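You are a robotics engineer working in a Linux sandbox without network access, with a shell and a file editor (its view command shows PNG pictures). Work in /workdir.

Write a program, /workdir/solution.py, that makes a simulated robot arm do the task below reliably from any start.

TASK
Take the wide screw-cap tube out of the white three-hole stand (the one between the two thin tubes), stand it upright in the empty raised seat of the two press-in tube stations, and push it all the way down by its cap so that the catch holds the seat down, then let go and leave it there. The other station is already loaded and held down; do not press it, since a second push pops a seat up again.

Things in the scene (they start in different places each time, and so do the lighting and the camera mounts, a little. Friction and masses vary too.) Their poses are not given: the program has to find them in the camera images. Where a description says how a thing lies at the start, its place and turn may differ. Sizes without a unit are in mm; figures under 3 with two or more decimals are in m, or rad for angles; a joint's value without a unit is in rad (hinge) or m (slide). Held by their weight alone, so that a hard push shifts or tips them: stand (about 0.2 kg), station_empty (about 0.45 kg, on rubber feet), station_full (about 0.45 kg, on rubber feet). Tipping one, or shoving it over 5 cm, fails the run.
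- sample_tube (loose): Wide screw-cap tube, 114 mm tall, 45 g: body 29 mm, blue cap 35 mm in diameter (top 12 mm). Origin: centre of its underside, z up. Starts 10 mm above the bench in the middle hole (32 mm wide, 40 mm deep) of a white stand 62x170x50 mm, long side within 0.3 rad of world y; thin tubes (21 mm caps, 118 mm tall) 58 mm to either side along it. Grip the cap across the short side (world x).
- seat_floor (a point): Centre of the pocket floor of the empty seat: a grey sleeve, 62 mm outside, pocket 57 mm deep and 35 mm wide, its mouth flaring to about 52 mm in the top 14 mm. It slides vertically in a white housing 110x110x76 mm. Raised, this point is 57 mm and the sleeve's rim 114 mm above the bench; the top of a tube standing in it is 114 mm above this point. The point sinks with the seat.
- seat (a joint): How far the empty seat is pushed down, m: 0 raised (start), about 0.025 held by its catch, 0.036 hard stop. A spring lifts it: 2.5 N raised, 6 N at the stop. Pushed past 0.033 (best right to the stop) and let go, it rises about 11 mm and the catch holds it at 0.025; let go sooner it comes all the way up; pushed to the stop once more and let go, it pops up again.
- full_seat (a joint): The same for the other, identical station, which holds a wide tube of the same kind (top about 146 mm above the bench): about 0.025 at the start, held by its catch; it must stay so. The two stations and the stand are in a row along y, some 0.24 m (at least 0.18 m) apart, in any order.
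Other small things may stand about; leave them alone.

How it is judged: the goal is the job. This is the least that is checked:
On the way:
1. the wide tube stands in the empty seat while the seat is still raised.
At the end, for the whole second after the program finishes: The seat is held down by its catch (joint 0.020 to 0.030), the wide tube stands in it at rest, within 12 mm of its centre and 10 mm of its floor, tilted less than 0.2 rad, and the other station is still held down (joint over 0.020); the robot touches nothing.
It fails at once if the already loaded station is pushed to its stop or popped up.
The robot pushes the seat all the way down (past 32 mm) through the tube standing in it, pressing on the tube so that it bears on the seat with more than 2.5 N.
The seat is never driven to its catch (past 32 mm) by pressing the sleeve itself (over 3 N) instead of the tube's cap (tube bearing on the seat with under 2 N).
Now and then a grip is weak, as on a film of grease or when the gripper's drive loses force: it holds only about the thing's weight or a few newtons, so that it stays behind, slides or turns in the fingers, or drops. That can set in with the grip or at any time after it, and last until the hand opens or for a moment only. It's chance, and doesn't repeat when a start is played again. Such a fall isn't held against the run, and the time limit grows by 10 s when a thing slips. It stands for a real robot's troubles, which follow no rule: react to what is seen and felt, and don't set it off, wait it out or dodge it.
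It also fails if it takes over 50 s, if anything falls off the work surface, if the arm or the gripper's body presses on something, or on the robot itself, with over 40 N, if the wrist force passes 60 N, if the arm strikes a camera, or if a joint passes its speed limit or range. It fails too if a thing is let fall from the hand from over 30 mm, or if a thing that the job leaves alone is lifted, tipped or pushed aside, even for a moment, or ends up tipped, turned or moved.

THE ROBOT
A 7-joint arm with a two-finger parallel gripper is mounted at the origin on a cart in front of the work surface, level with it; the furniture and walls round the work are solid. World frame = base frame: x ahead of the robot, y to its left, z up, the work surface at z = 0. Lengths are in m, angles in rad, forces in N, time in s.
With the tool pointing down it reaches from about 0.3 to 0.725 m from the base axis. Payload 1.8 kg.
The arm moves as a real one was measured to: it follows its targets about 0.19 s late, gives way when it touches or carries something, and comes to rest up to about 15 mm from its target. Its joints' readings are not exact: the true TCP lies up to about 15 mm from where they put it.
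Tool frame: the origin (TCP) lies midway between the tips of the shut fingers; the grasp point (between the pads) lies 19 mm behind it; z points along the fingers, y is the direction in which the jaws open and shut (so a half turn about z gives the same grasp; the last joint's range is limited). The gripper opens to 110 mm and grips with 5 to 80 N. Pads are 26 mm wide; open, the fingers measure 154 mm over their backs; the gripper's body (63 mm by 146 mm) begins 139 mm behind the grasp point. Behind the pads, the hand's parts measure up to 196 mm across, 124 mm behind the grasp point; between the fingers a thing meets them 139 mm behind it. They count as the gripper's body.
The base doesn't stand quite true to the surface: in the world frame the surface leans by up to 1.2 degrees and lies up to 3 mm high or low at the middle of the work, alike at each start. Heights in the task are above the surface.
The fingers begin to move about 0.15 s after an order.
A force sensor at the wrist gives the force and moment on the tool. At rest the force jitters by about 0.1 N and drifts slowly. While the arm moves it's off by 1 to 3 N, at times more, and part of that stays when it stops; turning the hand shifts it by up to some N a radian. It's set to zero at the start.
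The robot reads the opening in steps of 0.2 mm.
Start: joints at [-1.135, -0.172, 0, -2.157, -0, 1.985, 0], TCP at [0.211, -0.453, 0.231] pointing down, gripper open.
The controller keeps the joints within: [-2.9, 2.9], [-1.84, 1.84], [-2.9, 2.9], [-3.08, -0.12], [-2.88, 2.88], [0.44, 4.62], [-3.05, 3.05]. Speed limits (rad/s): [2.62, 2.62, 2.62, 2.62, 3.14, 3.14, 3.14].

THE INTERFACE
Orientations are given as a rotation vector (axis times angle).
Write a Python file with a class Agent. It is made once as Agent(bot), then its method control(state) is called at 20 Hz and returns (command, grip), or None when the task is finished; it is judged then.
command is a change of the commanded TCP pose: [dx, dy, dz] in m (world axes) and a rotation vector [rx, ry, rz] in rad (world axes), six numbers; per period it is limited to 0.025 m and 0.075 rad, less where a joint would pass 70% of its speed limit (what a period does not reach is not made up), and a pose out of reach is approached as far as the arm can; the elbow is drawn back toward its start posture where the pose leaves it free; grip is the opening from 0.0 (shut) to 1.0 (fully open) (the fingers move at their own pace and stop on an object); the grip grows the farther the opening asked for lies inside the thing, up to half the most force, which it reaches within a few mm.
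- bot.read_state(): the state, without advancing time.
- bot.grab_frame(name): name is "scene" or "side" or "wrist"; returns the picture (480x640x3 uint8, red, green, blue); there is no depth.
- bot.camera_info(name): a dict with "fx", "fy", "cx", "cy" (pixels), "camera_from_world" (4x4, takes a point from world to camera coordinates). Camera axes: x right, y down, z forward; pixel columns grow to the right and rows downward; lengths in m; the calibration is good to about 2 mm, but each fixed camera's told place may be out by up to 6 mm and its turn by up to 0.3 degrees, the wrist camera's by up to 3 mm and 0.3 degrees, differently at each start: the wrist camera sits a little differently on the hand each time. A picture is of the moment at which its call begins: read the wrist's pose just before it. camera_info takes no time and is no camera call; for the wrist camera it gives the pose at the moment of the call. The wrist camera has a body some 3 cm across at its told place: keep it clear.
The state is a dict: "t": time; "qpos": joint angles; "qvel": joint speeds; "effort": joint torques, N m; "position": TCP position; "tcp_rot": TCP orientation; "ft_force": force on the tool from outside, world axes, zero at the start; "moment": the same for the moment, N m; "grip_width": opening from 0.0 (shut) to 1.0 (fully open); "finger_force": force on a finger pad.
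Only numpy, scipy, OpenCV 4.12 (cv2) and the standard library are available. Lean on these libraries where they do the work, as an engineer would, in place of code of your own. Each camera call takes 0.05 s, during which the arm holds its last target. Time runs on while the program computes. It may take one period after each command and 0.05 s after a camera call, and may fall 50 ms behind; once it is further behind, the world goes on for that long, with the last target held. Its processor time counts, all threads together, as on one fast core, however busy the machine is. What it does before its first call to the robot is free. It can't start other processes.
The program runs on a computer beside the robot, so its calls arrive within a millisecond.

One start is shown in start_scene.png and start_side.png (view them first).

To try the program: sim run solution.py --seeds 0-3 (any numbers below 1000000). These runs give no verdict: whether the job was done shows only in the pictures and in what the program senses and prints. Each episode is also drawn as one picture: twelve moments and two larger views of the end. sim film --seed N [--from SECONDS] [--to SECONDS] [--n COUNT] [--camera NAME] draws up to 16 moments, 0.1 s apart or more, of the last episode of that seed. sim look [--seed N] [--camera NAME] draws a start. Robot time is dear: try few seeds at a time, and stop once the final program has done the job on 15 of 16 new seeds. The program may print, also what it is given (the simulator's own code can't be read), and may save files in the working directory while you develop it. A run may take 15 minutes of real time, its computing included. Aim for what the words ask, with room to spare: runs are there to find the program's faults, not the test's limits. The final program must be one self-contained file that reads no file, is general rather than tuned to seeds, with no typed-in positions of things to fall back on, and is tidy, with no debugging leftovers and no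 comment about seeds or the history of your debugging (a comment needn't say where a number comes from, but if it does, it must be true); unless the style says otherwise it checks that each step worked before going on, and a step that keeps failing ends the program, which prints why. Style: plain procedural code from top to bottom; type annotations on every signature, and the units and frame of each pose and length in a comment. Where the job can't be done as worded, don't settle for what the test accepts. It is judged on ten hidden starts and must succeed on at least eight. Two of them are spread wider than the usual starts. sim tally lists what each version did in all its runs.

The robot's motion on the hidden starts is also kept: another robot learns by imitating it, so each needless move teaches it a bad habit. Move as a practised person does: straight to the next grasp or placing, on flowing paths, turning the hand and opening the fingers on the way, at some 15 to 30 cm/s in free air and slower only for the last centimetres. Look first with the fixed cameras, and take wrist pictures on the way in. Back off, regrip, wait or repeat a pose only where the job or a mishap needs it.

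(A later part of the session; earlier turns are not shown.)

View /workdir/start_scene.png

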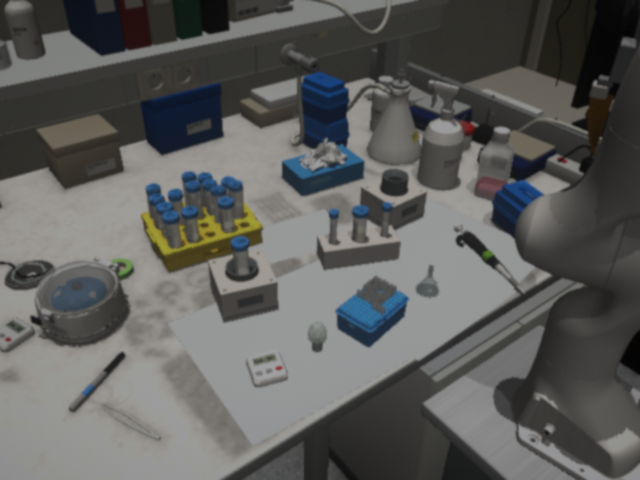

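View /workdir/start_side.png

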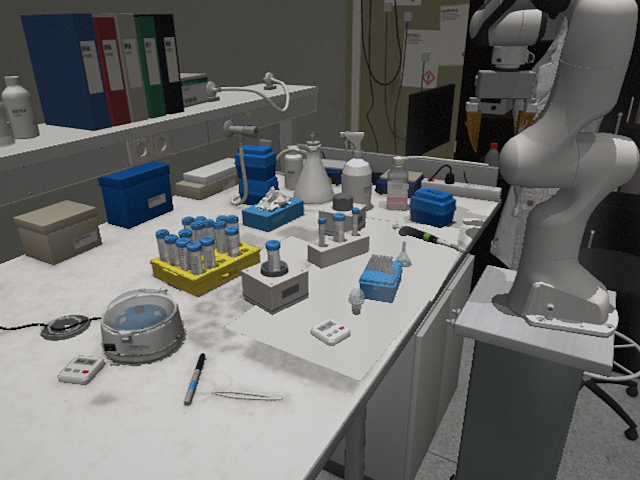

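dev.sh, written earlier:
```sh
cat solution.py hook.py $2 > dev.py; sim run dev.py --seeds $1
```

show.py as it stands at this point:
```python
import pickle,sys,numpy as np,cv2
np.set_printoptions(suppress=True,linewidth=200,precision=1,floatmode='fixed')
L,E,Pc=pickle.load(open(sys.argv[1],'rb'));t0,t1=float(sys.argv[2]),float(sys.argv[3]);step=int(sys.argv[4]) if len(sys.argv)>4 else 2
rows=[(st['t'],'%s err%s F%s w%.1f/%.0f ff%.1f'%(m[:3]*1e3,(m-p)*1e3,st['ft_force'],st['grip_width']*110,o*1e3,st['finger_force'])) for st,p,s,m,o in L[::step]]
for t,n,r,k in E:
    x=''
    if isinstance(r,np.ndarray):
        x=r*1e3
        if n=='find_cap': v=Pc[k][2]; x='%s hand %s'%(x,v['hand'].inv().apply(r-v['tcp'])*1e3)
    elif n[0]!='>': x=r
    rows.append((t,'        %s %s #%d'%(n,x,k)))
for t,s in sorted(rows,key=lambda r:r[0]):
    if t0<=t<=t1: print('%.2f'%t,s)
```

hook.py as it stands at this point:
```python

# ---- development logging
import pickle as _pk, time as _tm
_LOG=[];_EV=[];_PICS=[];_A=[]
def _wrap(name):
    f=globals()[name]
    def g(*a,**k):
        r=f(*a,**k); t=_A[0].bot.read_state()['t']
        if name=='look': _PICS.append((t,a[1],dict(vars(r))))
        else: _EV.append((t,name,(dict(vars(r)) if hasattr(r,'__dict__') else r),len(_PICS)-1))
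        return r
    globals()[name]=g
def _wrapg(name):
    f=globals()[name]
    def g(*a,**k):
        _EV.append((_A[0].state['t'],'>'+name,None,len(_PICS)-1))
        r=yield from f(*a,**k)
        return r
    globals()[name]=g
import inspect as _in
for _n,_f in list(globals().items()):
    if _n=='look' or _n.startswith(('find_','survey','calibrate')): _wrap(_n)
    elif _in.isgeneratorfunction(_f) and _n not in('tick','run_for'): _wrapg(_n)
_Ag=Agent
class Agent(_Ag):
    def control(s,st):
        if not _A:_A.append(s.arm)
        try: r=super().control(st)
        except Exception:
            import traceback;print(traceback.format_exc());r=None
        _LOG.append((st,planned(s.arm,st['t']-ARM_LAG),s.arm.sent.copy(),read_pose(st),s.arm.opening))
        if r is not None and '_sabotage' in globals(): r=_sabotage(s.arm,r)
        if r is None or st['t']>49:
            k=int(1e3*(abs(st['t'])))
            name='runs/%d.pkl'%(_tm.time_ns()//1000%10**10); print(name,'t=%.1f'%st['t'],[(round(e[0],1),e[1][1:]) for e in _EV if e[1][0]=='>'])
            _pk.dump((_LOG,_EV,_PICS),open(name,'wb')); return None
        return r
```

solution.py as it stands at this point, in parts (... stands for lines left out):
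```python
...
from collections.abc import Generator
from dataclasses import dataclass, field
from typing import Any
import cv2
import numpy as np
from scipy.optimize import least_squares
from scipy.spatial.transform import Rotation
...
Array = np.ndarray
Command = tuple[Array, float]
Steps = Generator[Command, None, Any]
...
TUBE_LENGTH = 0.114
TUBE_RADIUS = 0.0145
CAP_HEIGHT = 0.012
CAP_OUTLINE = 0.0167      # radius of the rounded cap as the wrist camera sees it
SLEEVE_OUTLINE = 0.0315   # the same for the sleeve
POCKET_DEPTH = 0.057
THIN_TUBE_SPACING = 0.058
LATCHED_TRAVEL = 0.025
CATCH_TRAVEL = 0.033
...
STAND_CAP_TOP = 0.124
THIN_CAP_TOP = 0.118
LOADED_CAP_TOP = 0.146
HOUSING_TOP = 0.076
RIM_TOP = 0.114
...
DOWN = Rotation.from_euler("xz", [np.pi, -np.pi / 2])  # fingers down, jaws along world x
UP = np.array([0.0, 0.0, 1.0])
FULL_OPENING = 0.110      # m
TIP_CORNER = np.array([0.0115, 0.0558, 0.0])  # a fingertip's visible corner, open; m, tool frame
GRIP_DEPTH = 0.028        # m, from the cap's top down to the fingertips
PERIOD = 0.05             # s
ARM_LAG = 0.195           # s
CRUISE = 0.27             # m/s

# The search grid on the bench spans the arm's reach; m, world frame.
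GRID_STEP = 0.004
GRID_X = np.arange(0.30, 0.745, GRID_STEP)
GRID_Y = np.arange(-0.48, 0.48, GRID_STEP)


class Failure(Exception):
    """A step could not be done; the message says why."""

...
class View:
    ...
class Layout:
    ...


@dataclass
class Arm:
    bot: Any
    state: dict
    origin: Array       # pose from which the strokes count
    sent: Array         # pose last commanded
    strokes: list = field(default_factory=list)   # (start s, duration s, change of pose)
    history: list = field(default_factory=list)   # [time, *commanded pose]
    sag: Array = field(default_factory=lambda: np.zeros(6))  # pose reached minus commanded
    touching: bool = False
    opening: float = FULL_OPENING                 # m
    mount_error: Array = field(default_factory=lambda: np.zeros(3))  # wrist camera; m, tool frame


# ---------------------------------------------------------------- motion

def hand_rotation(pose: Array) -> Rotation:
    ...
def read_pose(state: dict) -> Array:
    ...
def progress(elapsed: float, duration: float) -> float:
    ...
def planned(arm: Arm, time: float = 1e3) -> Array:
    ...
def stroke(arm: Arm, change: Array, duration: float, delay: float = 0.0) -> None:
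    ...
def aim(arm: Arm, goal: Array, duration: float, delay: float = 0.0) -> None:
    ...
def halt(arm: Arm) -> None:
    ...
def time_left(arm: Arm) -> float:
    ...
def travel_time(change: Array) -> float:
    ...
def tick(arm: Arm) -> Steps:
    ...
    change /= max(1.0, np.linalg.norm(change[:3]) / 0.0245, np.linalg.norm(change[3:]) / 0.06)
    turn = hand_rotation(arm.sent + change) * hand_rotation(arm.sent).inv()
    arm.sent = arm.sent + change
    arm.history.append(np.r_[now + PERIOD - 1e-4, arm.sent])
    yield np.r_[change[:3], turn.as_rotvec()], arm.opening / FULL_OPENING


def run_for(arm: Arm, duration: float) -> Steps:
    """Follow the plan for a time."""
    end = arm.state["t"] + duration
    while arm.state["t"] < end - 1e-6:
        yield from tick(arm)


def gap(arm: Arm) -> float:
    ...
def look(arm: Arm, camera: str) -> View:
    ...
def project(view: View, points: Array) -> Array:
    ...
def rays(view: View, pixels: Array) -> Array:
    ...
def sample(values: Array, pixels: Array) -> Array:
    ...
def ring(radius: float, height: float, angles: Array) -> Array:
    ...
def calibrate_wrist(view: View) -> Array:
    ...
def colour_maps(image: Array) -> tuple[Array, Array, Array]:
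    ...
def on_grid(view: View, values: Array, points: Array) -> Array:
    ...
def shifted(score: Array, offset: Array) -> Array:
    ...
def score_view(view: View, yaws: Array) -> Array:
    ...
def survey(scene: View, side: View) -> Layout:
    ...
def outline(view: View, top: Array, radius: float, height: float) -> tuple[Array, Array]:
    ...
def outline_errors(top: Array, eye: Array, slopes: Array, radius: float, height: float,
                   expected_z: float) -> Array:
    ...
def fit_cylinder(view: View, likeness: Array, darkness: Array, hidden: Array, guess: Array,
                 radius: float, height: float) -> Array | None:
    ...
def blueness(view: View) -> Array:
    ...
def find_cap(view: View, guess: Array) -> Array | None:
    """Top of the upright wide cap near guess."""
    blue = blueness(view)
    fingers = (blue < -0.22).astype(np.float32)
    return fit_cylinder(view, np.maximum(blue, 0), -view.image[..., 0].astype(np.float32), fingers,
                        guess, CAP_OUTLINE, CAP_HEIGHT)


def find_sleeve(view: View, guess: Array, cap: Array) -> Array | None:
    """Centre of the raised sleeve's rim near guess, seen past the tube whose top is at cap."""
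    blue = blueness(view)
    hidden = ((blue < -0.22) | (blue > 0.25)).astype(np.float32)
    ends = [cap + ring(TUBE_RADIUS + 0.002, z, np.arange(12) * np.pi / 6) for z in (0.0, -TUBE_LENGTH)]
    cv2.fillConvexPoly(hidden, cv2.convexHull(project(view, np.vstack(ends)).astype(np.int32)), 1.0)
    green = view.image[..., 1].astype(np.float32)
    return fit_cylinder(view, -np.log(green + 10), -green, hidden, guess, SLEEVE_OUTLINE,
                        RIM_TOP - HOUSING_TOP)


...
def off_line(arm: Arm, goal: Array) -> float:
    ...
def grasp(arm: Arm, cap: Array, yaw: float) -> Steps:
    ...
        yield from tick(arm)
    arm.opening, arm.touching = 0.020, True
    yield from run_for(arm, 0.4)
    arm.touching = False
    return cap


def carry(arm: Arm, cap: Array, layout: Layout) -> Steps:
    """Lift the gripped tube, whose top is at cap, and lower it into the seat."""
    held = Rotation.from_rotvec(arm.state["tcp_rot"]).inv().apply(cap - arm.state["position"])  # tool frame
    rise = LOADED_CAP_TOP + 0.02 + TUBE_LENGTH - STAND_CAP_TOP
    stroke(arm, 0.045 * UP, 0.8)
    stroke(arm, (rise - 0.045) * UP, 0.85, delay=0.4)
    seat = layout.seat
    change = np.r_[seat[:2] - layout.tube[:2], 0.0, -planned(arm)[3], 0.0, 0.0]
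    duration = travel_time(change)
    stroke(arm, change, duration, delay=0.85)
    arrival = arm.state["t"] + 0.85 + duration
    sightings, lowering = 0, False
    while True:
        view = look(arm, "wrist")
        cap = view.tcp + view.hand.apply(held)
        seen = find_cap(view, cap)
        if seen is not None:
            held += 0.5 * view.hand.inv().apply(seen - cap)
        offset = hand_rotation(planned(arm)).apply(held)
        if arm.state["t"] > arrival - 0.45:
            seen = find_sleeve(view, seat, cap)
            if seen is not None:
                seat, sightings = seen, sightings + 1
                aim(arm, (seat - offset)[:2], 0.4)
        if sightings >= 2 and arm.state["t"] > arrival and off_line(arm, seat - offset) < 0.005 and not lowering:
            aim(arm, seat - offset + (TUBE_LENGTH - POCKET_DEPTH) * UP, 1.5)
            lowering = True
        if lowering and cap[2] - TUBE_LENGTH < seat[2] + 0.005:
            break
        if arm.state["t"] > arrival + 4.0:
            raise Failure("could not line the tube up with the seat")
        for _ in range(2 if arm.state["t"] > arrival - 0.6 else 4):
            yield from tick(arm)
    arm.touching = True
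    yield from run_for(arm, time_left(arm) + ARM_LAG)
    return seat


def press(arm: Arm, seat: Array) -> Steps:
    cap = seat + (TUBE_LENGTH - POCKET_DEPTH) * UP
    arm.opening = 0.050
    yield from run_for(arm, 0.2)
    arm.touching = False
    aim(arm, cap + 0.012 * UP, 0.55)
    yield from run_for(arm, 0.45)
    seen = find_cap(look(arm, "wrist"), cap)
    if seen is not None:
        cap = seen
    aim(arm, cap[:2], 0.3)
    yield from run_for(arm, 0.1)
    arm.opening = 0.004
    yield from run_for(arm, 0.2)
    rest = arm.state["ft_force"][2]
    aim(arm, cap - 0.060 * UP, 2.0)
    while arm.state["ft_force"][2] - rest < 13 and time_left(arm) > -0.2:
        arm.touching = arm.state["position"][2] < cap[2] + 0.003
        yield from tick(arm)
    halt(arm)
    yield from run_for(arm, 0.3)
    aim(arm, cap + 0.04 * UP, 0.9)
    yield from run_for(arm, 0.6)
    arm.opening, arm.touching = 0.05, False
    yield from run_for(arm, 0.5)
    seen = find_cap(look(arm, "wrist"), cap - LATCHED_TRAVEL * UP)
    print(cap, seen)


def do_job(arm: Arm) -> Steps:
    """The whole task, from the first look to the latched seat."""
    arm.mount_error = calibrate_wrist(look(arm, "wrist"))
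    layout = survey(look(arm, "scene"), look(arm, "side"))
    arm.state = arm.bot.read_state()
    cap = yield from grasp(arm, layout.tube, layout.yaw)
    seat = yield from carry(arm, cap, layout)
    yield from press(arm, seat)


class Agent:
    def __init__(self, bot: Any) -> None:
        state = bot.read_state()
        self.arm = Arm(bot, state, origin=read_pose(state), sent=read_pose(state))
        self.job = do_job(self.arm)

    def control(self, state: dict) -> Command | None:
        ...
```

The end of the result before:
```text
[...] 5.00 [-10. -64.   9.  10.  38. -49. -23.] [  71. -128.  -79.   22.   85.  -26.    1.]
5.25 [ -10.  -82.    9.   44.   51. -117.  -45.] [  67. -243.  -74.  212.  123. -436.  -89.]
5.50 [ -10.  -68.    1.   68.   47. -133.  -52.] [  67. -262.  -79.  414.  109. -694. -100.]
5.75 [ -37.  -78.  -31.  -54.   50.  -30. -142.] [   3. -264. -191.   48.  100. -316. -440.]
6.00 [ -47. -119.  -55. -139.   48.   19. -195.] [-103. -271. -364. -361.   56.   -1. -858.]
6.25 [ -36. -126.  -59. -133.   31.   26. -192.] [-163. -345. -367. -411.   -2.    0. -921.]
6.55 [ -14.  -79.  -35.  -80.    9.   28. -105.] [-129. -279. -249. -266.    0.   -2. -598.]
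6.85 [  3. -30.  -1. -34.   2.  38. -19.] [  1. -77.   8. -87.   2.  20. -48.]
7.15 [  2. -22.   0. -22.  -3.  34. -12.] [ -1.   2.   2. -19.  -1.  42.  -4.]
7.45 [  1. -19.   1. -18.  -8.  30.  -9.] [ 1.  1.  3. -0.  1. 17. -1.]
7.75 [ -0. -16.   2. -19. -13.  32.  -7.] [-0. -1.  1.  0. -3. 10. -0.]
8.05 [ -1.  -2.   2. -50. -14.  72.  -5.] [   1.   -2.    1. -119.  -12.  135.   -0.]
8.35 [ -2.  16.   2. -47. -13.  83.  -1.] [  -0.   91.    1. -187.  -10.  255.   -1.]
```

```bash
cd /workdir; cat > idf2.py <<'E'
import pickle,numpy as np
np.set_printoptions(suppress=True,linewidth=200,precision=1)
X=pickle.load(open('data/X.pk','rb'))
W=np.array([1,1,1,.3,.3,.3])
for w in (.0005,.001,.002,.004):
  for sel in ([0],[1],[2],[3],[0,1,2,3]):
    A=[];B=[]
    for k in sel:
        t,q,dq,v,e,J=X[k];h=np.zeros(7);acc=np.gradient(v,t,axis=0)
        for i in range(1,len(t)):
            h=np.clip(h+(q[i]-q[i-1])/w,-1,1)
            wt=1/(1+(np.abs(v[i]).max()/.2)**2)
            A.append(wt*W[:,None]*np.hstack([J[i]*h,J[i]*v[i],J[i]*acc[i],J[i]]));B.append(wt*W*e[i])
    A=np.vstack(A);B=np.concatenate(B);x=np.linalg.solve(A.T@A+1e-4*np.eye(28),A.T@B)
    print(w,sel,x[:7]*1e3,x[7:14]*1e3,x[21:]*1e3,np.std(A@x-B)*1e3)
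E
python3 idf2.py
```

```text
0.0005 [0] [ 1.7  1.  -0.6 -0.4  0.1  4.7  3.7] [174.1 236.2 194.5 242.9 207.8 273.5 207.7] [-17.2  -5.7  16.9   0.8  11.7   1.8  -8.5] 1.580097365864708
0.0005 [1] [ 0.8  0.   0.9 -0.2 -4.4 12.9  7.6] [180.7 235.6 176.2 230.6 128.8 225.6 181.6] [-11.3  -7.5  16.1  -4.5  12.4   7.8   0. ] 1.3559629591618765
0.0005 [2] [-1.7  0.6 -0.4 -0.2  3.6  9.2  1.3] [169.1 231.6 202.9 229.2 184.1 243.3 217. ] [ -6.2 -11.8   9.2  -7.9  11.    7.6   0.1] 1.552284451971385
0.0005 [3] [ 6.9  4.5 -0.3  0.7  3.1  9.9 12.8] [110.8 216.5 206.1 231.8 240.3 263.1 187.7] [-21.4 -13.5  25.8 -14.3   0.5  11.7  -1.8] 1.3697325577008261
0.0005 [0, 1, 2, 3] [ 2.2  0.9  0.7 -0.5  3.7  8.   7.9] [172.9 234.1 185.1 236.7 193.1 253.9 203. ] [-12.6  -9.5  13.6  -6.    7.6   8.1  -3.9] 1.6379766376652205
0.001 [0] [ 1.7  1.  -0.7 -0.9 -0.2  4.   3.4] [173.4 236.7 197.4 246.3 209.7 277.3 209.1] [-17.7  -5.7  17.5   0.7  11.7   2.   -8.6] 1.5857535703286243
0.001 [1] [ 0.7 -0.1  0.9 -0.3 -3.9 12.4  7.5] [181.2 236.4 176.1 231.1 125.4 228.3 181.8] [-11.1  -7.6  15.9  -4.7  12.1   7.9  -0.1] 1.3671528756323006
0.001 [2] [-2.   0.6 -0.5 -0.5  3.4  8.5  0.6] [169.1 232.1 204.9 231.  192.4 246.6 217.9] [ -6.4 -11.9   9.7  -8.   11.    7.9   0.7] 1.5631193240647974
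0.001 [3] [ 7.1  4.5 -0.8  1.2  2.8  8.8 12.7] [107.7 215.1 211.3 232.9 237.8 266.1 187.5] [-21.8 -13.7  26.5 -14.1   0.5  12.6  -2.1] 1.380938833552816
0.001 [0, 1, 2, 3] [ 2.1  0.8  0.7 -0.7  3.4  7.4  7.6] [173.  234.9 186.2 237.9 197.6 256.8 204.3] [-12.9  -9.6  13.9  -6.2   7.6   8.4  -4. ] 1.6505897360763937
0.002 [0] [ 1.7  1.  -0.9 -1.1 -0.5  3.6  3. ] [172.2 237.1 200.4 247.2 211.2 279.7 210.6] [-18.1  -5.8  18.    0.7  11.9   2.1  -8.7] 1.58631707099388
0.002 [1] [ 0.7 -0.2  0.9 -0.3 -3.5 12.2  7.4] [182.  236.8 176.4 231.  122.9 229.6 182.5] [-11.1  -7.7  15.8  -4.7  11.9   7.9  -0.2] 1.3734353616099833
0.002 [2] [-2.3  0.6 -0.6 -0.6  3.3  8.2  0.3] [168.8 231.9 206.2 231.1 204.2 249.5 218.3] [ -6.3 -11.9   9.8  -8.1  11.1   8.    1. ] 1.5659844506648941
0.002 [3] [ 7.4  4.1 -0.6  0.7  2.9  8.1 12.8] [106.8 216.8 212.2 239.1 234.9 268.5 188.2] [-23.1 -14.1  27.9 -14.3   0.5  13.2  -2.5] 1.3947141589701273
0.002 [0, 1, 2, 3] [ 2.1  0.7  0.7 -0.8  3.1  7.1  7.5] [172.9 235.2 186.2 238.  200.  258.7 205.2] [-13.1  -9.6  14.2  -6.3   7.8   8.5  -4.1] 1.6578633083896914
0.004 [0] [ 1.9  1.  -0.9 -1.1 -0.8  3.5  2.5] [170.6 236.9 202.4 246.1 210.3 280.9 212.3] [-18.3  -5.8  18.3   0.6  11.9   2.2  -8.9] 1.5884663288160208
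0.004 [1] [ 0.7 -0.3  1.1 -0.2 -3.  12.1  7.1] [182.7 236.9 175.9 230.1 119.5 230.8 183.5] [-11.1  -7.7  15.9  -4.6  11.6   7.9  -0.5] 1.377509783258388
0.004 [2] [-2.5  0.6 -0.7 -0.8  3.3  7.9 -0.4] [168.9 231.9 207.3 231.2 216.8 251.1 218.7] [ -6.6 -12.   10.4  -8.3  11.2   8.2   1.6] 1.5678657993577443
0.004 [3] [ 7.5  2.3 -0.5 -0.7  2.6  7.5 12.8] [110.1 226.2 214.9 248.8 240.6 271.4 190.7] [-22.5 -14.9  27.1 -15.    0.6  13.7  -2.7] 1.4185033415892305
0.004 [0, 1, 2, 3] [ 2.1  0.6  0.6 -0.9  2.8  6.9  7.6] [173.2 236.1 187.5 237.9 202.8 260.3 205.9] [-13.4  -9.7  14.5  -6.4   8.    8.6  -4.3] 1.6637135324941204
```

```bash
cd /workdir; cat > tip.py <<'E'
import pickle,sys,numpy as np,cv2,glob
import solution as S
np.set_printoptions(suppress=True,linewidth=200,precision=1,floatmode='fixed')
def find_tip(view,cap):
    g=np.arange(-.03,.0301,.0004);h=np.arange(-.008,.0081,.0004)
    a,b=np.meshgrid(g,h,indexing='ij')
    pts=cap+view.hand.apply(np.c_[a.ravel(),b.ravel(),np.sqrt(.114**2-a**2-b**2).ravel()])
    px=S.project(view,pts).reshape(*a.shape,2)
    l=cv2.GaussianBlur(view.image[...,1].astype(np.float32),(0,0),1.0)
    rg=np.array([S.sample(l,px+o[:2]) for o in S.ring(5.,0,np.arange(10)*np.pi/5)])
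    c=S.sample(l,px);sc=(c-.5*rg.max(0)-.5*rg.mean(0))/c;k=sc.argmax()
    return view.hand.inv().apply(pts[k]-cap)*1e3,sc.max(),np.sort(sc[np.hypot(a-a.ravel()[k],b-b.ravel()[k])>.004])[-1]
L,E,Pc=pickle.load(open(sys.argv[1],'rb'))
for t,n,r,k in E:
    if n=='find_cap' and r is not None: print(round(t,2),*find_tip(S.View(**Pc[k][2]),r))
E
python3 tip.py runs/9754463559.pkl
```

```text
2.65 [  4.0  -0.4 113.9] 0.22162439 0.15069784
2.8 [  3.6  -0.4 113.9] 0.15971205 0.101951696
2.95 [  0.8  -0.8 114.0] 0.15468562 0.11971906
3.1 [ 30.0  -4.0 109.9] 0.1873429 0.15078108
3.25 [ 29.6  -4.0 110.0] 0.17187577 0.13853584
3.4 [ 28.0  -2.8 110.5] 0.18233563 0.14039168
3.55 [ 29.2  -2.4 110.2] 0.19529991 0.16700605
3.7 [ 25.6   8.0 110.8] 0.13817717 0.104445465
3.85 [-24.0   3.2 111.4] 0.13513637 0.11125972
4.55 [  2.0   0.8 114.0] 0.108726196 0.062154274
4.8 [  1.2   0.8 114.0] 0.10932245 0.058281682
5.05 [  2.0   0.8 114.0] 0.09778474 0.064699054
5.3 [ 10.8  -8.0 113.2] 0.28927442 0.16157724
5.55 [ 23.6  -8.0 111.2] 0.11951476 0.105987616
5.8 [  2.4   0.8 114.0] 0.10213756 0.093477376
6.05 [ 14.8  -0.0 113.0] 0.11574205 0.10666976
6.3 [  2.4   0.8 114.0] 0.101385735 0.064543575
6.45 [ 30.0   1.2 110.0] 0.11819531 0.10580627
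6.6 [ 13.2  -6.8 113.0] 0.10492563 0.10438311
6.75 [ 27.2   0.8 110.7] 0.1402101 0.10479589
6.9 [ 28.8  -0.4 110.3] 0.10655348 0.10415021
7.05 [ 29.6   0.4 110.1] 0.113860816 0.10311518
7.2 [ 29.6   2.8 110.1] 0.12616006 0.09392231
7.35 [ 29.6   3.6 110.0] 0.12352029 0.09474766
7.5 [ 28.0   5.2 110.4] 0.120431 0.0933292
7.65 [ 27.2   5.2 110.6] 0.11682367 0.09569281
7.8 [ 27.2   6.0 110.5] 0.11795675 0.09530246
7.95 [ 26.4   6.8 110.7] 0.11833127 0.10285699
8.1 [ 24.8   6.8 111.1] 0.117408566 0.10589439
8.25 [ 23.2   7.2 111.4] 0.1249617 0.10249197
8.4 [  2.4   1.2 114.0] 0.10691213 0.10606438
8.55 [ 18.4   3.2 112.5] 0.118503876 0.10249502
8.7 [ 13.6  -8.0 112.9] 0.11387717 0.10440701
10.0 [-27.2   6.4 110.5] 0.11581485 0.09657068
```

```bash
cd /workdir; cat > tip.py <<'E'
import pickle,sys,numpy as np,cv2,glob
import solution as S
np.set_printoptions(suppress=True,linewidth=200,precision=1,floatmode='fixed')
def find_tip(view,cap):
    a,b=np.meshgrid(np.arange(-.04,.0401,.0004),np.arange(-.008,.0081,.0004),indexing='ij')
    pts=cap+view.hand.apply(np.c_[a.ravel(),b.ravel(),np.sqrt(.114**2-a**2-b**2).ravel()])
    px=S.project(view,pts).reshape(*a.shape,2)
    l=np.log(cv2.GaussianBlur(view.image[...,1].astype(np.float32),(0,0),0.7)+10)
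    d=S.ring(1.,0,np.arange(12)*np.pi/6)[:,:2]
    st=np.array([S.sample(l,px+3*o)-S.sample(l,px+6.5*o) for o in d])
    sc=st.mean(0)-1.5*st.std(0);k=sc.argmax()
    return view.hand.inv().apply(pts[k]-cap)*1e3,sc.max(),np.sort(sc[np.hypot(a-a.ravel()[k],b-b.ravel()[k])>.004])[-1]
L,E,Pc=pickle.load(open(sys.argv[1],'rb'))
for t,n,r,k in E:
    if n=='find_cap' and r is not None: print(round(t,2),*find_tip(S.View(**Pc[k][2]),r))
E
python3 tip.py runs/9754463559.pkl
```

```text
2.65 [  4.8   0.4 113.9] 0.15973856 0.09663597
2.8 [  4.8   0.8 113.9] 0.13726673 0.028114535
2.95 [  2.4  -0.0 114.0] 0.12645277 0.026436478
3.1 [  2.8  -0.8 114.0] 0.13736977 0.06432268
3.25 [  4.4  -2.0 113.9] 0.0995519 0.043700993
3.4 [  4.4  -2.4 113.9] 0.1305221 0.04264313
3.55 [  4.8  -2.0 113.9] 0.11599794 0.096151575
3.7 [  3.6  -0.8 113.9] 0.1009041 0.06831528
3.85 [  3.6   0.0 113.9] 0.11534834 0.021262765
4.55 [  2.0   1.2 114.0] 0.15183568 0.013304094
4.8 [  0.8   1.2 114.0] 0.1549068 0.010397557
5.05 [  2.8   1.2 114.0] 0.15037866 0.0121086575
5.3 [  2.8   1.2 114.0] 0.14314927 0.06400558
5.55 [  2.8   0.8 114.0] 0.14970504 0.0130318515
5.8 [  2.8   0.8 114.0] 0.14164393 0.015568234
6.05 [  2.8   1.2 114.0] 0.14290205 0.05976571
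6.3 [  3.2   0.8 114.0] 0.14559542 0.011946885
6.45 [  2.8   0.8 114.0] 0.14493053 0.013076086
6.6 [  3.2   0.8 114.0] 0.14462323 0.020720586
6.75 [  3.2   0.8 114.0] 0.14865583 0.014103005
6.9 [  3.2   0.8 114.0] 0.14171164 0.012926051
7.05 [  3.2   0.8 114.0] 0.14397189 0.024794951
7.2 [  3.2   0.8 114.0] 0.14390728 0.020212337
7.35 [  3.2   0.8 114.0] 0.1427338 0.01901488
7.5 [  3.2   1.2 113.9] 0.14214683 0.026150018
7.65 [  3.2   0.8 114.0] 0.14352669 0.025622427
7.8 [  3.2   1.2 113.9] 0.14233969 0.010310516
7.95 [  3.2   0.8 114.0] 0.14354119 0.008373698
8.1 [  3.2   1.2 113.9] 0.14373705 0.023077697
8.25 [  3.2   1.2 113.9] 0.14427638 0.015186058
8.4 [  3.2   1.2 113.9] 0.14497037 0.017445609
8.55 [  3.2   0.8 114.0] 0.14411566 0.02488926
8.7 [  1.6   0.8 114.0] 0.14731193 0.017531853
10.0 [ -4.4   3.2 113.9] 0.10907837 0.014155135
```

```bash
cd /workdir; python3 - <<'E'
s=open('solution.py').read()
def rep(a,b):
    global s
    assert s.count(a)==1,a
    s=s.replace(a,b)
rep('''CRUISE = 0.27             # m/s
''','''CRUISE = 0.27             # m/s
# Each joint's place on the link before it: x (m), quarter turns about x, z (m).
LINKS = [(0, 0, 0.333), (0, -1, 0), (0, 1, 0.316), (0.0825, 1, 0), (-0.0825, -1, 0.384), (0, 1, 0), (0.088, 1, 0)]
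STICTION = np.array([0.004, 0.008, 0.004, 0.011, 0.013, 0.015, 0.011])  # rad, lag of a sliding joint
''')
rep('''    sent: Array         # pose last commanded
''','''    sent: tuple[Array, Rotation]                  # TCP position and hand rotation last commanded
''')
rep('''    history: list = field(default_factory=list)   # [time, *commanded pose]
''','''    history: list = field(default_factory=list)   # [time, *pose asked for]
''')
rep('''    touching: bool = False
''','''    sliding: Array = field(default_factory=lambda: np.zeros(7))  # each joint's direction, -1 to 1
    lever: Array = field(default_factory=lambda: np.zeros(3))    # point to steer; m, tool frame
    touching: bool = False
''')
a=s.index('def tick(');b=s.index('def run_for(')
s=s[:a]+'''def jacobian(state: dict) -> Array:
    """TCP motion (m, then rad; world axes) per rad of each joint."""
    place, frame, columns = np.zeros(3), np.eye(3), []
    for (x, quarters, z), angle in zip(LINKS, state["qpos"]):
        place = place + x * frame[:, 0]
        frame = frame @ Rotation.from_euler("XZ", [quarters * np.pi / 2, angle]).as_matrix()
        place = place + z * frame[:, 2]
        columns.append(np.r_[np.cross(frame[:, 2], state["position"] - place), frame[:, 2]])
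    return np.array(columns).T


def tick(arm: Arm) -> Steps:
    """Command one period of the plan, allowing for the arm's sag and its joints' friction."""
    state = arm.bot.read_state()
    now, pose = state["t"], read_pose(state)
    last = arm.history[-1][1:]
    arm.history = arm.history[-16:] + [np.r_[now, last]]
    if not arm.touching:
        past = np.array(arm.history)
        due = np.array([np.interp(now - ARM_LAG, past[:, 0], column) for column in past.T[1:]])
        pose[:3] += hand_rotation(pose).apply(arm.lever) - hand_rotation(planned(arm, now - ARM_LAG)).apply(arm.lever)
        arm.sag += SAG_GAIN * (pose - due - arm.sag)
    ask = planned(arm, now + PERIOD) - arm.sag
    arm.history.append(np.r_[now + PERIOD - 1e-4, ask])

    joints = jacobian(state)
    advance = np.r_[ask[:3] - last[:3], (hand_rotation(ask) * hand_rotation(last).inv()).as_rotvec()]
    arm.sliding = np.clip(arm.sliding + np.linalg.pinv(joints, rcond=0.02) @ advance / (0.4 * STICTION), -1, 1)
    lead = joints @ (STICTION * arm.sliding)
    shift = ask[:3] + lead[:3] - arm.sent[0]
    turn = (Rotation.from_rotvec(lead[3:]) * hand_rotation(ask) * arm.sent[1].inv()).as_rotvec()
    command = np.r_[shift, turn] / max(1.0, np.linalg.norm(shift) / 0.0245, np.linalg.norm(turn) / 0.07)
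    arm.sent = (arm.sent[0] + command[:3], Rotation.from_rotvec(command[3:]) * arm.sent[1])
    yield command, arm.opening / FULL_OPENING


'''+s[b:]
rep('''CRUISE = 0.27 ''','''SAG_GAIN = np.array([0.22, 0.22, 0.22, 0.1, 0.1, 0.1])  # share of the pose error taken up per period
CRUISE = 0.27 ''')
rep('''        self.arm = Arm(bot, state, origin=read_pose(state), sent=read_pose(state))''','''        pose = read_pose(state)
        self.arm = Arm(bot, state, pose, (pose[:3], hand_rotation(pose)), history=[np.r_[state["t"] - PERIOD, pose]])''')
rep('''def find_sleeve(''','''def find_tip(view: View, cap: Array) -> Array | None:
    """Bottom of the hanging tube whose top is at cap: a pale dot seen through its wall."""
    along, across = np.meshgrid(np.arange(-0.04, 0.04, 0.0004), np.arange(-0.008, 0.008, 0.0004))
    drop = np.sqrt(TUBE_LENGTH ** 2 - along ** 2 - across ** 2)
    places = cap + view.hand.apply(np.c_[along.ravel(), across.ravel(), drop.ravel()])
    pixels = project(view, places).reshape(*drop.shape, 2)
    light = np.log(cv2.GaussianBlur(view.image[..., 1].astype(np.float32), (0, 0), 0.7) + 10)
    steps = np.array([sample(light, pixels + 3 * outward) - sample(light, pixels + 6.5 * outward)
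                      for outward in ring(1.0, 0.0, np.arange(12) * np.pi / 6)[:, :2]])
    score = steps.mean(0) - 1.5 * steps.std(0)
    return places[score.argmax()] if score.max() > 0.06 else None


def find_sleeve(''')
a=s.index('def carry(');b=s.index('def do_job(')
s=s[:a]+'''def carry(arm: Arm, cap: Array, layout: Layout) -> Steps:
    """Lift the gripped tube, whose top is at cap, and lower it into the seat."""
    held = Rotation.from_rotvec(arm.state["tcp_rot"]).inv().apply(cap - arm.state["position"])  # tool frame
    arm.lever = held + TUBE_LENGTH * UP
    rise = LOADED_CAP_TOP + 0.02 + TUBE_LENGTH - STAND_CAP_TOP
    stroke(arm, 0.045 * UP, 0.8)
    stroke(arm, (rise - 0.045) * UP, 0.85, delay=0.4)
    seat = layout.seat
    change = np.r_[seat[:2] - layout.tube[:2], 0.0, -planned(arm)[3], 0.0, 0.0]
    duration = travel_time(change)
    stroke(arm, change, duration, delay=0.85)
    arrival = arm.state["t"] + 0.85 + duration
    sightings, stage, tips = 0, 0, []
    while True:
        view = look(arm, "wrist")
        cap = view.tcp + view.hand.apply(held)
        seen = find_cap(view, cap)
        if seen is not None:
            held += 0.5 * view.hand.inv().apply(seen - cap)
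            cap = view.tcp + view.hand.apply(held)
            seen = find_tip(view, cap)
            tips.append(arm.lever if seen is None else view.hand.inv().apply(seen - view.tcp))
            arm.lever = np.median(tips[-3:], axis=0)
        offset = hand_rotation(planned(arm)).apply(arm.lever)
        tip = view.tcp + view.hand.apply(arm.lever)
        if arm.state["t"] > arrival - 0.45:
            seen = find_sleeve(view, seat, cap)
            if seen is not None:
                seat, sightings = seen, sightings + 1
                aim(arm, (seat - offset)[:2], 0.25)
        miss = np.linalg.norm((tip - seat)[:2])
        if sightings >= 2 and arm.state["t"] > arrival - 0.2 and stage == 0:
            aim(arm, seat - offset + 0.004 * UP, 0.8)
            stage = 1
        elif stage == 1 and miss < 0.003 and tip[2] < seat[2] + 0.03:
            aim(arm, seat - offset - POCKET_DEPTH * UP, 1.3)
            stage = 2
        elif stage == 2 and tip[2] < seat[2] + 0.003:
            break
        if arm.state["t"] > arrival + 4.0:
            raise Failure("could not line the tube up with the seat")
        for _ in range(2 if arm.state["t"] > arrival - 0.6 else 4):
            yield from tick(arm)
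    yield from run_for(arm, time_left(arm) - 0.3)
    arm.touching = True
    yield from run_for(arm, time_left(arm) + 0.1)
    return seat


def press(arm: Arm, seat: Array) -> Steps:
    cap = seat + (TUBE_LENGTH - POCKET_DEPTH) * UP
    arm.opening = 0.056
    yield from run_for(arm, 0.1)
    arm.touching, arm.lever = False, np.zeros(3)
    aim(arm, cap + 0.010 * UP, 0.55)
    yield from run_for(arm, 0.5)
    seen = find_cap(look(arm, "wrist"), cap)
    if seen is not None:
        cap = seen
    aim(arm, cap[:2], 0.3)
    yield from run_for(arm, 0.1)
    arm.opening = 0.004
    yield from run_for(arm, 0.15)
    rest = arm.state["ft_force"][2]
    aim(arm, cap - 0.052 * UP, 1.2)
    while arm.state["ft_force"][2] - rest < 10 and time_left(arm) > -0.4:
        arm.touching = arm.state["position"][2] < cap[2] + 0.003
        yield from tick(arm)
    halt(arm)
    yield from run_for(arm, 0.1)
    aim(arm, cap + 0.02 * UP, 0.9)
    yield from run_for(arm, 0.6)
    arm.opening, arm.touching = 0.05, False
    yield from run_for(arm, 0.45)
    seen = find_cap(look(arm, "wrist"), cap - LATCHED_TRAVEL / 2 * UP)
    print(seat, cap, seen)


'''+s[b:]
open('solution.py','w').write(s)
E
sed -i 's/s.arm.sent.copy()/s.arm.lever.copy()/' hook.py
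python3 - <<'E'
s=open('/workdir/show.py').read()
s=s.replace("rows=[","import solution as S\ndef te(m,p,s): return (m[:3]+S.hand_rotation(m).apply(s)-p[:3]-S.hand_rotation(p).apply(s))[:2]*1e3\nrows=[").replace("ff%.1f'%","ff%.1f tip%s'%").replace("st['finger_force']))","st['finger_force'],te(m,p,s)))").replace("n=='find_cap'","n in('find_cap','find_tip')")
open('/workdir/show.py','w').write(s)
E
sh dev.sh 0; python3 show.py $(ls -t runs/*|head -1) 2.3 50
```

```text
seed 0: ran (13.41 s, 0.06 s of it while the program computed)
  peaks (forces smoothed over 0.04 s; joint_speed as a share of its limit): {'wrist_N': 17.12, 'joint_speed': 0.31}
  printed:
    [ 0.44214853 -0.17005594  0.11436745] [ 0.4437583  -0.17020032  0.17345591] [ 0.44340541 -0.17091495  0.14860256]
    runs/9970486274.pkl t=12.0 [(0.0, 'do_job'), (0.1, 'grasp'), (4.5, 'carry'), (8.9, 'press')]
seed 0 drawn, picture: /workdir/pics/film_21_0.png
1 run
2.35 [483.3 -56.3 231.4] err[-5.4  4.3  1.2 -2.1  9.3  0.1] F[ 0.5  0.3 -1.1] w65.9/66 ff0.0 tip[-5.4  4.3]
2.45         find_cap None #3
2.50 [507.4 -30.3 232.1] err[-4.8 -2.8  2.1  4.5 -6.9 -2.4] F[ 0.2  0.5 -0.6] w65.9/66 ff0.0 tip[-4.8 -2.8]
2.60         find_cap [573.0  22.7 120.3] hand [-56.5 -47.2 111.3] #4
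2.65 [530.5  -5.4 228.5] err[ -4.9 -10.6   4.3  10.1 -12.5  -9.4] F[ 1.4 -0.2  1.0] w65.9/66 ff0.0 tip[ -4.9 -10.6]
2.75         find_cap [573.9  21.4 122.6] hand [-27.3 -29.8 102.5] #5
2.80 [550.3  18.8 213.2] err[ -3.0 -11.2   6.1  12.9  -9.8 -11.2] F[ 2.4  1.1 -1.0] w65.9/66 ff0.0 tip[ -3.0 -11.2]
2.90         find_cap [574.9  21.5 122.9] hand [ -3.5 -19.7  82.4] #6
2.95 [562.9  26.6 187.5] err[-4.0 -4.3  3.5  8.2 -4.1 -2.1] F[1.8 1.6 0.7] w65.9/66 ff0.0 tip[-4.0 -4.3]
3.05         find_cap [575.1  22.2 123.4] hand [ -0.9 -10.2  55.1] #7
3.10 [567.1  17.5 161.2] err[-6.4 -4.5 -4.8 -6.3  1.3 19.4] F[ 1.8  0.4 -0.6] w65.9/66 ff0.0 tip[-6.4 -4.5]
3.20         find_cap [575.1  23.5 122.2] hand [-10.2  -5.7  32.0] #8
3.25 [569.7  14.5 146.7] err[ -4.7  -7.0 -12.1  -9.1   6.4  29.6] F[ 0.7 -1.6 -1.0] w65.9/66 ff0.0 tip[-4.7 -7.0]
3.35         find_cap [574.9  23.3 123.3] hand [-7.7 -2.0 22.6] #9
3.40 [572.7  21.5 144.6] err[-2.3 -0.4 -8.1 -1.5  6.5 24.8] F[-0.3 -0.8  0.5] w65.9/66 ff0.0 tip[-2.3 -0.4]
3.50         find_cap [575.2  23.2 123.2] hand [ 0.7 -2.7 20.4] #10
3.55 [575.1  27.6 137.2] err[-0.0  4.7  3.5  0.9  2.9 15.7] F[ 0.8 -0.2 -0.4] w65.9/66 ff0.0 tip[-0.0  4.7]
3.65         find_cap [575.4  23.5 123.6] hand [ 4.0 -1.6  8.3] #11
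3.70 [575.2  25.7 118.3] err[ 0.2  2.3  7.5 -1.8  0.4 12.8] F[ 0.4 -0.7  0.1] w65.9/66 ff0.0 tip[0.2 2.3]
3.80 [574.2  22.9 104.8] err[-0.8 -0.4  4.3 -3.4  0.7 16.1] F[ 0.8 -1.0 -0.0] w65.9/50 ff0.0 tip[-0.8 -0.4]
3.90 [573.9  21.3  95.2] err[-1.3 -2.0 -0.7 -5.4  2.1 18.5] F[ 0.6 -1.0 -2.0] w65.9/50 ff0.0 tip[-1.3 -2.0]
4.00 [574.4  21.3  91.4] err[-0.8 -2.1 -4.0 -5.5  2.2 17.5] F[-0.4 -0.1 -1.3] w52.7/50 ff0.0 tip[-0.8 -2.1]
4.10 [576.7  22.8  91.9] err[ 1.3 -0.7 -3.6 -2.0  2.0 10.5] F[ 0.6 -0.5 -0.6] w50.3/20 ff0.0 tip[ 1.3 -0.7]
4.20 [578.7  24.8  94.2] err[ 3.4  1.3 -1.4  2.9  0.6  2.2] F[ 0.9 -0.3  0.3] w50.1/20 ff0.0 tip[3.4 1.3]
4.30 [579.9  25.5  96.8] err[ 4.5  1.9  1.2  5.9 -2.4 -3.8] F[ 0.3 -0.1 -0.4] w30.5/20 ff40.0 tip[4.5 1.9]
4.40 [580.3  25.3  97.9] err[ 5.0  1.8  2.3  7.2 -5.4 -7.0] F[-0.4  0.2 -0.8] w30.5/20 ff40.0 tip[5.0 1.8]
4.45         >carry  #11
4.50         find_cap [579.7  24.2 125.1] hand [  1.1   0.2 -27.2] #12
4.50         find_tip [576.4  22.5  10.4] hand [ 2.8  3.8 87.6] #12
4.55 [580.2  24.2  97.5] err[ 4.8  0.6  1.9  6.9 -9.6 -7.6] F[ 0.2  0.5 -0.8] w30.5/20 ff40.0 tip[ 5.2 -0.4]
4.65 [580.1  23.8  97.2] err[  4.7   0.2   1.6   5.9 -10.8  -7.4] F[ 0.1  0.3 -0.8] w30.5/20 ff40.0 tip[ 5.1 -0.9]
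4.75         find_cap [579.3  23.2 124.5] hand [  1.2   0.3 -27.3] #13
4.75         find_tip [575.8  22.0  10.1] hand [ 2.4  4.0 87.1] #13
4.80 [579.9  24.6  98.0] err[ 4.6  1.1  0.4 -6.7 -2.0 -4.3] F[ 0.0 -0.4 -1.3] w30.5/20 ff40.0 tip[4.9 0.8]
4.90 [580.2  24.1 101.4] err[  4.8   0.6  -2.0 -10.3   2.2  -4.8] F[ 0.4 -0.7 -2.0] w30.5/20 ff40.0 tip[5.3 0.7]
5.00         find_cap [580.2  22.8 132.9] hand [  1.0   0.3 -27.2] #14
5.00         find_tip [576.9  21.9  18.8] hand [ 3.3  3.9 86.9] #14
5.05 [582.0  23.1 118.5] err[  6.6  -0.5  -0.1 -11.3   5.7  -9.9] F[ 0.2 -0.7 -1.3] w30.5/20 ff40.0 tip[ 7.6 -0.2]
5.15 [582.1  22.7 133.3] err[  6.7  -0.8   2.7 -10.7   5.2 -13.6] F[-2.1 -1.1 -3.0] w30.5/20 ff40.0 tip[ 8.0 -0.7]
5.25         find_cap [580.8  21.6 169.2] hand [  1.1   0.2 -27.2] #15
5.25         find_tip [584.5   7.8  56.0] hand [13.6 -5.9 86.0] #15
5.30 [580.4  22.4 161.9] err[  5.1  -1.1   6.4  -8.7   2.7 -14.9] F[ 1.5 -1.1 -1.1] w30.5/20 ff40.0 tip[ 6.4 -1.2]
5.40 [578.7  22.4 182.8] err[  3.4  -1.1   4.6  -7.7   0.9 -15.8] F[-0.8  0.8 -3.6] w30.5/20 ff40.0 tip[ 4.7 -1.4]
5.50         find_cap [576.5  21.7 221.7] hand [  1.0   0.2 -27.0] #16
5.50         find_tip [573.6  19.6 107.8] hand [ 3.9  3.9 86.8] #16
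5.55 [575.3  21.8 219.9] err[  0.1  -1.5   3.5  -5.0  -1.3 -14.3] F[0.3 1.0 2.5] w30.5/20 ff40.0 tip[ 1.2 -2.0]
5.65 [571.8  18.0 239.7] err[ -1.5  -2.3   2.9  -3.7  -2.0 -15.5] F[0.5 1.4 2.5] w30.5/20 ff40.0 tip[-0.2 -2.8]
5.75         find_cap [566.3  12.7 272.4] hand [  1.0   0.3 -26.8] #17
5.75         find_tip [563.0  10.2 158.6] hand [ 3.8  3.9 87.0] #17
5.80 [558.2  -0.9 251.0] err[-3.7 -3.6  0.4 -1.0 -5.4 -3.9] F[ 0.9 -0.5  0.9] w30.5/20 ff40.0 tip[-3.5 -4.1]
5.90 [550.4 -18.2 251.3] err[ 1.5 -0.8 -0.3 -5.6 -4.4 -0.6] F[ 1.0 -1.1  1.3] w30.5/20 ff40.0 tip[ 1.5 -1.2]
6.00         find_cap [544.4 -29.6 276.8] hand [  0.7   0.3 -26.3] #18
6.00         find_tip [539.7 -32.0 163.2] hand [ 3.7  3.9 87.3] #18
6.05 [530.8 -53.7 248.9] err[ 3.8 -2.4 -2.7 -6.3 -2.6 11.0] F[ 0.4 -0.9 -0.6] w30.5/20 ff40.0 tip[ 2.8 -2.4]
6.15 [516.4 -76.7 248.6] err[  4.1  -2.8  -3.0 -12.4  -1.1  15.3] F[0.0 1.0 0.4] w30.5/20 ff40.0 tip[ 2.7 -2.6]
6.25         find_cap [508.4 -89.3 275.1] hand [  0.7   0.3 -26.2] #19
6.25         find_tip [502.6 -91.4 161.4] hand [ 3.6  3.9 87.5] #19
6.25         find_sleeve [ 444.0 -172.7  113.7] #19
6.30 [ 491.3 -112.2  250.0] err[ 0.9 -4.2 -1.6 -9.4  3.4 16.9] F[-2.0 -3.4 -0.6] w30.5/20 ff40.0 tip[-0.5 -3.7]
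6.40         find_cap [ 483.4 -123.3  277.0] hand [  0.6   0.4 -26.1] #20
6.40         find_tip [ 477.8 -125.4  163.3] hand [ 3.9  3.9 87.6] #20
6.40         find_sleeve [ 443.2 -172.4  115.2] #20
6.45 [ 468.1 -140.7  252.5] err[ -0.9   0.2   0.9 -14.2  11.0  12.4] F[-0.4 -0.5 -1.0] w30.5/20 ff40.0 tip[-1.9  1.3]
6.55         find_cap [ 461.0 -149.2  278.9] hand [  0.5   0.4 -25.9] #21
6.55         find_tip [ 456.1 -150.8  165.2] hand [ 3.8  3.9 87.8] #21
6.55         find_sleeve [ 441.8 -172.3  115.9] #21
6.60 [ 449.8 -159.8  253.6] err[ -2.0   3.3   2.0 -14.9  16.4   7.8] F[-1.5 -2.4 -0.8] w30.5/20 ff40.0 tip[-2.7  4.8]
6.70         find_cap [ 446.0 -163.9  279.9] hand [  0.6   0.2 -26.3] #22
6.70         find_tip [ 441.6 -165.2  165.9] hand [ 3.8  3.9 87.7] #22
6.70         find_sleeve [ 441.2 -171.8  115.1] #22
6.75 [ 442.4 -165.5  252.8] err[-4.6  3.2  1.3 -6.6 12.4  4.9] F[-0.3 -0.3 -0.3] w30.5/20 ff40.0 tip[-5.1  4.3]
6.85         find_cap [ 441.6 -166.3  277.9] hand [  0.6   0.3 -26.3] #23
6.85         find_tip [ 437.4 -168.2  163.9] hand [ 3.8  3.9 87.7] #23
6.85         find_sleeve [ 441.2 -171.8  114.8] #23
6.90 [ 440.8 -165.3  245.9] err[-4.8  3.1 -1.4  1.1  9.0  6.0] F[-0.3 -0.0  1.6] w30.5/20 ff40.0 tip[-5.3  3.9]
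7.00         find_cap [ 439.9 -165.9  268.0] hand [  0.6   0.3 -26.3] #24
7.00         find_tip [ 435.4 -168.1  154.1] hand [ 3.8  3.9 87.6] #24
7.00         find_sleeve [ 441.4 -171.2  113.4] #24
7.05 [ 439.7 -165.1  231.5] err[-5.4  2.9 -3.0  3.8  7.7  8.5] F[ 0.1 -0.8  0.0] w30.5/20 ff40.0 tip[-6.1  3.5]
7.15         find_cap [ 439.5 -166.0  252.5] hand [  0.7   0.3 -26.4] #25
7.15         find_tip [ 434.8 -168.0  138.5] hand [ 3.4  3.9 87.6] #25
7.15         find_sleeve [ 441.7 -170.7  114.2] #25
7.20 [ 440.1 -165.5  215.7] err[-5.0  2.5 -2.9  4.3  7.3 10.4] F[-0.1  0.2 -1.0] w30.5/20 ff40.0 tip[-5.9  3.1]
7.30         find_cap [ 440.4 -166.3  237.8] hand [  0.6   0.3 -26.4] #26
7.30         find_tip [ 435.5 -168.7  123.9] hand [ 3.8  3.9 87.5] #26
7.30         find_sleeve [ 442.1 -170.4  115.3] #26
7.35 [ 441.8 -165.4  206.1] err[-3.5  2.0 -3.0  5.7  7.0 11.3] F[ 0.6 -0.4 -1.2] w30.5/20 ff40.0 tip[-4.5  2.5]
7.45         find_cap [ 442.9 -166.2  231.4] hand [  0.5   0.3 -26.1] #27
7.45         find_tip [ 438.2 -168.7  117.7] hand [ 3.8  3.9 87.7] #27
7.45         find_sleeve [ 442.2 -170.3  115.6] #27
7.50 [ 446.0 -165.8  206.2] err[ 0.4  1.1 -1.3  8.3  2.9  2.6] F[ 0.3  0.3 -0.6] w30.5/20 ff40.0 tip[0.2 1.3]
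7.60         find_cap [ 447.3 -166.6  233.5] hand [  0.6   0.2 -26.2] #28
7.60         find_tip [ 443.7 -169.6  119.6] hand [ 3.8  3.9 87.7] #28
7.60         find_sleeve [ 442.2 -170.1  114.3] #28
7.65 [ 449.7 -166.4  209.4] err[ 3.7  0.2  1.9  9.8 -0.4 -5.2] F[ 0.1 -0.0 -0.7] w30.5/20 ff40.0 tip[4.2 0.1]
7.75         find_cap [ 449.9 -167.3  236.4] hand [  0.6   0.2 -26.2] #29
7.75         find_tip [ 447.0 -170.6  122.4] hand [ 3.8  3.8 87.7] #29
7.75         find_sleeve [ 442.0 -170.3  114.1] #29
7.80 [ 450.0 -166.6  209.8] err[ 4.0 -0.1  2.4  9.8 -0.7 -6.0] F[ 0.8  0.6 -0.5] w30.5/20 ff40.0 tip[ 4.5 -0.1]
7.90         find_cap [ 449.2 -167.0  235.6] hand [  0.6   0.2 -26.3] #30
7.90         find_tip [ 446.2 -170.3  121.6] hand [ 3.8  3.8 87.6] #30
7.90         find_sleeve [ 442.0 -170.2  114.1] #30
7.95 [ 447.0 -165.4  206.2] err[0.9 0.9 1.0 9.4 1.8 0.4] F[-0.2  0.2 -0.1] w30.5/20 ff40.0 tip[0.9 1.0]
8.05         find_cap [ 445.4 -165.6  230.4] hand [  0.7   0.3 -26.4] #31
8.05         find_tip [ 441.5 -168.5  116.4] hand [ 3.9  3.9 87.6] #31
8.05         find_sleeve [ 442.1 -170.1  114.4] #31
8.10 [ 443.8 -164.2  198.0] err[-2.0  2.2  0.4  6.8  3.4  4.9] F[ 0.3  0.3 -0.0] w30.5/20 ff40.0 tip[-2.5  2.5]
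8.20 [ 442.8 -163.8  191.1] err[-3.0  2.5  0.5  5.0  3.7  5.8] F[-0.9  0.5  0.2] w30.5/20 ff40.0 tip[-3.5  2.8]
8.30 [ 443.5 -164.1  183.8] err[-2.4  2.2  0.6  3.7  2.9  4.0] F[ 0.1 -0.3  1.8] w30.5/20 ff40.1 tip[-2.7  2.5]
8.40 [ 443.7 -164.6  177.3] err[-2.2  1.7  1.5  2.2  2.8  4.1] F[-0.9 -0.0  3.4] w30.5/20 ff40.1 tip[-2.6  1.9]
8.50 [ 444.0 -165.3  171.5] err[-2.0  0.9  3.0  1.0  2.5  3.7] F[-0.7  0.4  3.7] w30.5/20 ff40.2 tip[-2.3  1.1]
8.60 [ 444.1 -165.9  165.7] err[-1.8  0.3  4.5 -0.2  2.1  2.8] F[-0.8 -0.4  3.8] w30.5/20 ff40.2 tip[-2.1  0.5]
8.70 [ 445.1 -166.5  158.1] err[-0.8 -0.3  4.0 -0.5  0.9 -0.1] F[ 0.1 -0.9  0.2] w30.5/20 ff40.0 tip[-0.8 -0.2]
8.80 [ 444.9 -166.4  149.2] err[-1.1 -0.2  0.5 -0.6  1.5  2.2] F[ 0.8  0.5 -1.6] w30.5/20 ff40.0 tip[-1.3 -0.0]
8.90 [ 444.7 -166.4  143.5] err[-1.3 -0.2 -2.3 -0.5  2.3  4.9] F[ 0.0 -0.3  0.2] w30.5/20 ff40.0 tip[-1.7  0.1]
8.95         >press  #31
9.00 [ 444.8 -166.5  142.5] err[-1.2 -0.2 -2.5 -0.6  2.5  5.5] F[-0.8 -0.1  1.6] w30.5/56 ff40.0 tip[-1.6 -0.0]
9.10 [ 444.9 -166.5  142.5] err[-1.0 -0.3 -2.4 -0.6  2.4  5.3] F[-0.7 -0.1  1.5] w30.5/56 ff40.0 tip[-1.0 -0.3]
9.20 [ 445.1 -166.5  142.5] err[-0.9 -0.3 -2.4 -0.6  2.2  4.7] F[ 0.0 -0.5 -0.0] w50.3/56 ff0.0 tip[-0.9 -0.3]
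9.30 [ 446.6 -167.1  144.3] err[ 0.6 -0.8 -0.8 -0.7  0.9  1.0] F[-0.5 -0.3 -1.8] w55.3/56 ff0.0 tip[ 0.6 -0.8]
9.40 [ 451.8 -169.3  152.2] err[  6.3  -2.6   2.7  -1.2  -4.1 -12.6] F[-1.0 -0.3  0.3] w55.9/56 ff0.0 tip[ 6.3 -2.6]
9.50 [ 454.5 -171.1  164.5] err[ 10.2  -3.3   4.0  -2.7  -6.9 -20.7] F[ 0.0  0.1 -0.1] w56.0/56 ff0.0 tip[10.2 -3.3]
9.60         find_cap [ 443.8 -170.2  173.5] hand [-1.4 10.9 -2.5] #32
9.65 [ 452.6 -172.0  182.3] err[ 10.0  -2.4   4.7  -2.9  -8.8 -24.7] F[ 1.2 -1.3  1.3] w56.0/4 ff0.0 tip[10.0 -2.4]
9.75 [ 448.7 -171.4  187.6] err[  6.6  -1.4   6.3  -1.9  -8.3 -21.9] F[ 0.0 -0.6  0.9] w56.0/4 ff0.0 tip[ 6.6 -1.4]
9.85 [ 445.0 -170.4  187.3] err[  2.5  -0.3   5.9  -1.0  -5.9 -14.2] F[ 0.5 -0.2  1.2] w46.9/4 ff0.0 tip[ 2.5 -0.3]
9.95 [ 440.9 -169.1  183.0] err[-2.5  1.1  1.7 -0.7 -2.6 -4.9] F[-0.3  0.3 -0.3] w13.9/4 ff0.0 tip[-2.5  1.1]
10.05 [ 437.3 -167.7  177.9] err[-6.5  2.5 -3.4 -0.5  1.3  5.4] F[-0.4  1.3 -0.9] w5.2/4 ff0.0 tip[-6.5  2.5]
10.15 [ 436.5 -167.4  174.9] err[-7.2  2.8 -5.3 -0.5  3.0 10.3] F[0.2 0.7 0.8] w4.1/4 ff0.7 tip[-7.2  2.8]
10.25 [ 437.9 -168.2  173.1] err[-5.9  2.0 -3.7 -0.6  2.4  8.8] F[-0.6  0.2  1.9] w4.0/4 ff0.7 tip[-5.9  2.0]
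10.35 [ 438.5 -168.6  169.1] err[-5.3  1.6 -1.6 -1.0  2.2  8.6] F[-0.2 -0.9  2.0] w4.0/4 ff1.0 tip[-5.3  1.6]
10.45 [ 438.9 -168.9  162.9] err[-4.9  1.3 -0.1 -1.0  2.0  8.2] F[-0.5  0.9  2.6] w4.0/4 ff1.5 tip[-4.9  1.3]
10.55 [ 439.2 -169.1  155.8] err[-4.6  1.1  0.8 -1.1  1.7  7.7] F[-0.1 -0.1  4.9] w4.0/4 ff2.2 tip[-4.6  1.1]
10.65 [ 439.7 -169.3  149.2] err[-4.1  0.9  2.2 -1.1  1.1  6.5] F[ 0.0 -0.6  6.6] w4.0/4 ff3.0 tip[-4.1  0.9]
10.75 [ 440.2 -169.5  143.0] err[-3.6  0.7  3.9 -1.1  0.3  4.8] F[-0.6 -0.8  5.7] w4.0/4 ff2.3 tip[-3.6  0.7]
10.85 [ 440.9 -169.8  137.7] err[-2.9  0.4 15.2 -1.0 -0.6  2.7] F[-3.1  0.5 21.8] w4.0/4 ff12.5 tip[-2.9  0.4]
10.95 [ 443.2 -170.6  138.7] err[-0.5 -0.4 16.2 -1.0 -3.3 -4.4] F[-1.5  1.1 13.1] w4.0/4 ff7.0 tip[-0.5 -0.4]
11.05 [ 443.4 -170.7  138.7] err[-0.3 -0.5 16.2 -1.0 -3.5 -5.1] F[-1.8  1.5 13.7] w4.0/4 ff7.0 tip[-0.3 -0.5]
11.15 [ 443.5 -170.8  138.7] err[-0.3 -0.6 16.2 -1.1 -3.6 -5.3] F[-2.0  1.5 13.1] w4.0/4 ff6.8 tip[-0.3 -0.6]
11.25 [ 443.8 -170.9  139.5] err[ 0.0 -0.7 16.3 -0.9 -4.2 -6.8] F[-1.4  1.2  5.6] w4.0/4 ff2.9 tip[ 0.0 -0.7]
11.35 [ 444.6 -171.2  140.9] err[ 0.9 -1.0 13.4 -0.6 -5.1 -9.4] F[-1.9  0.8  3.3] w4.0/4 ff2.1 tip[ 0.9 -1.0]
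11.45 [ 445.8 -171.7  145.8] err[  2.1  -1.5   8.9  -0.4  -5.6 -10.9] F[-0.9  0.1  1.4] w4.0/4 ff1.9 tip[ 2.1 -1.5]
11.55 [ 446.9 -172.1  155.9] err[  3.2  -1.9   4.9   0.1  -5.6 -11.1] F[-0.2 -0.3 -0.9] w4.0/50 ff0.0 tip[ 3.2 -1.9]
11.65 [ 448.0 -172.6  168.4] err[  4.2  -2.4   1.9   0.1  -5.8 -12.0] F[ 1.0 -0.4  1.1] w4.0/50 ff0.0 tip[ 4.2 -2.4]
11.75 [ 448.3 -172.6  181.1] err[  4.5  -2.4   0.9   0.3  -6.1 -13.3] F[ 0.7 -1.6  0.7] w13.1/50 ff0.0 tip[ 4.5 -2.4]
11.85 [ 447.5 -172.1  190.8] err[  3.8  -1.9   1.6   0.7  -6.4 -14.1] F[-0.1 -0.9  1.2] w43.0/50 ff0.0 tip[ 3.8 -1.9]
11.95 [ 446.1 -171.3  195.8] err[  2.3  -1.1   2.9   1.3  -6.3 -13.7] F[ 1.5 -0.4  0.4] w49.2/50 ff0.0 tip[ 2.3 -1.1]
12.05         find_cap [ 443.4 -170.9  148.6] hand [-0.1  2.4 47.9] #33
```

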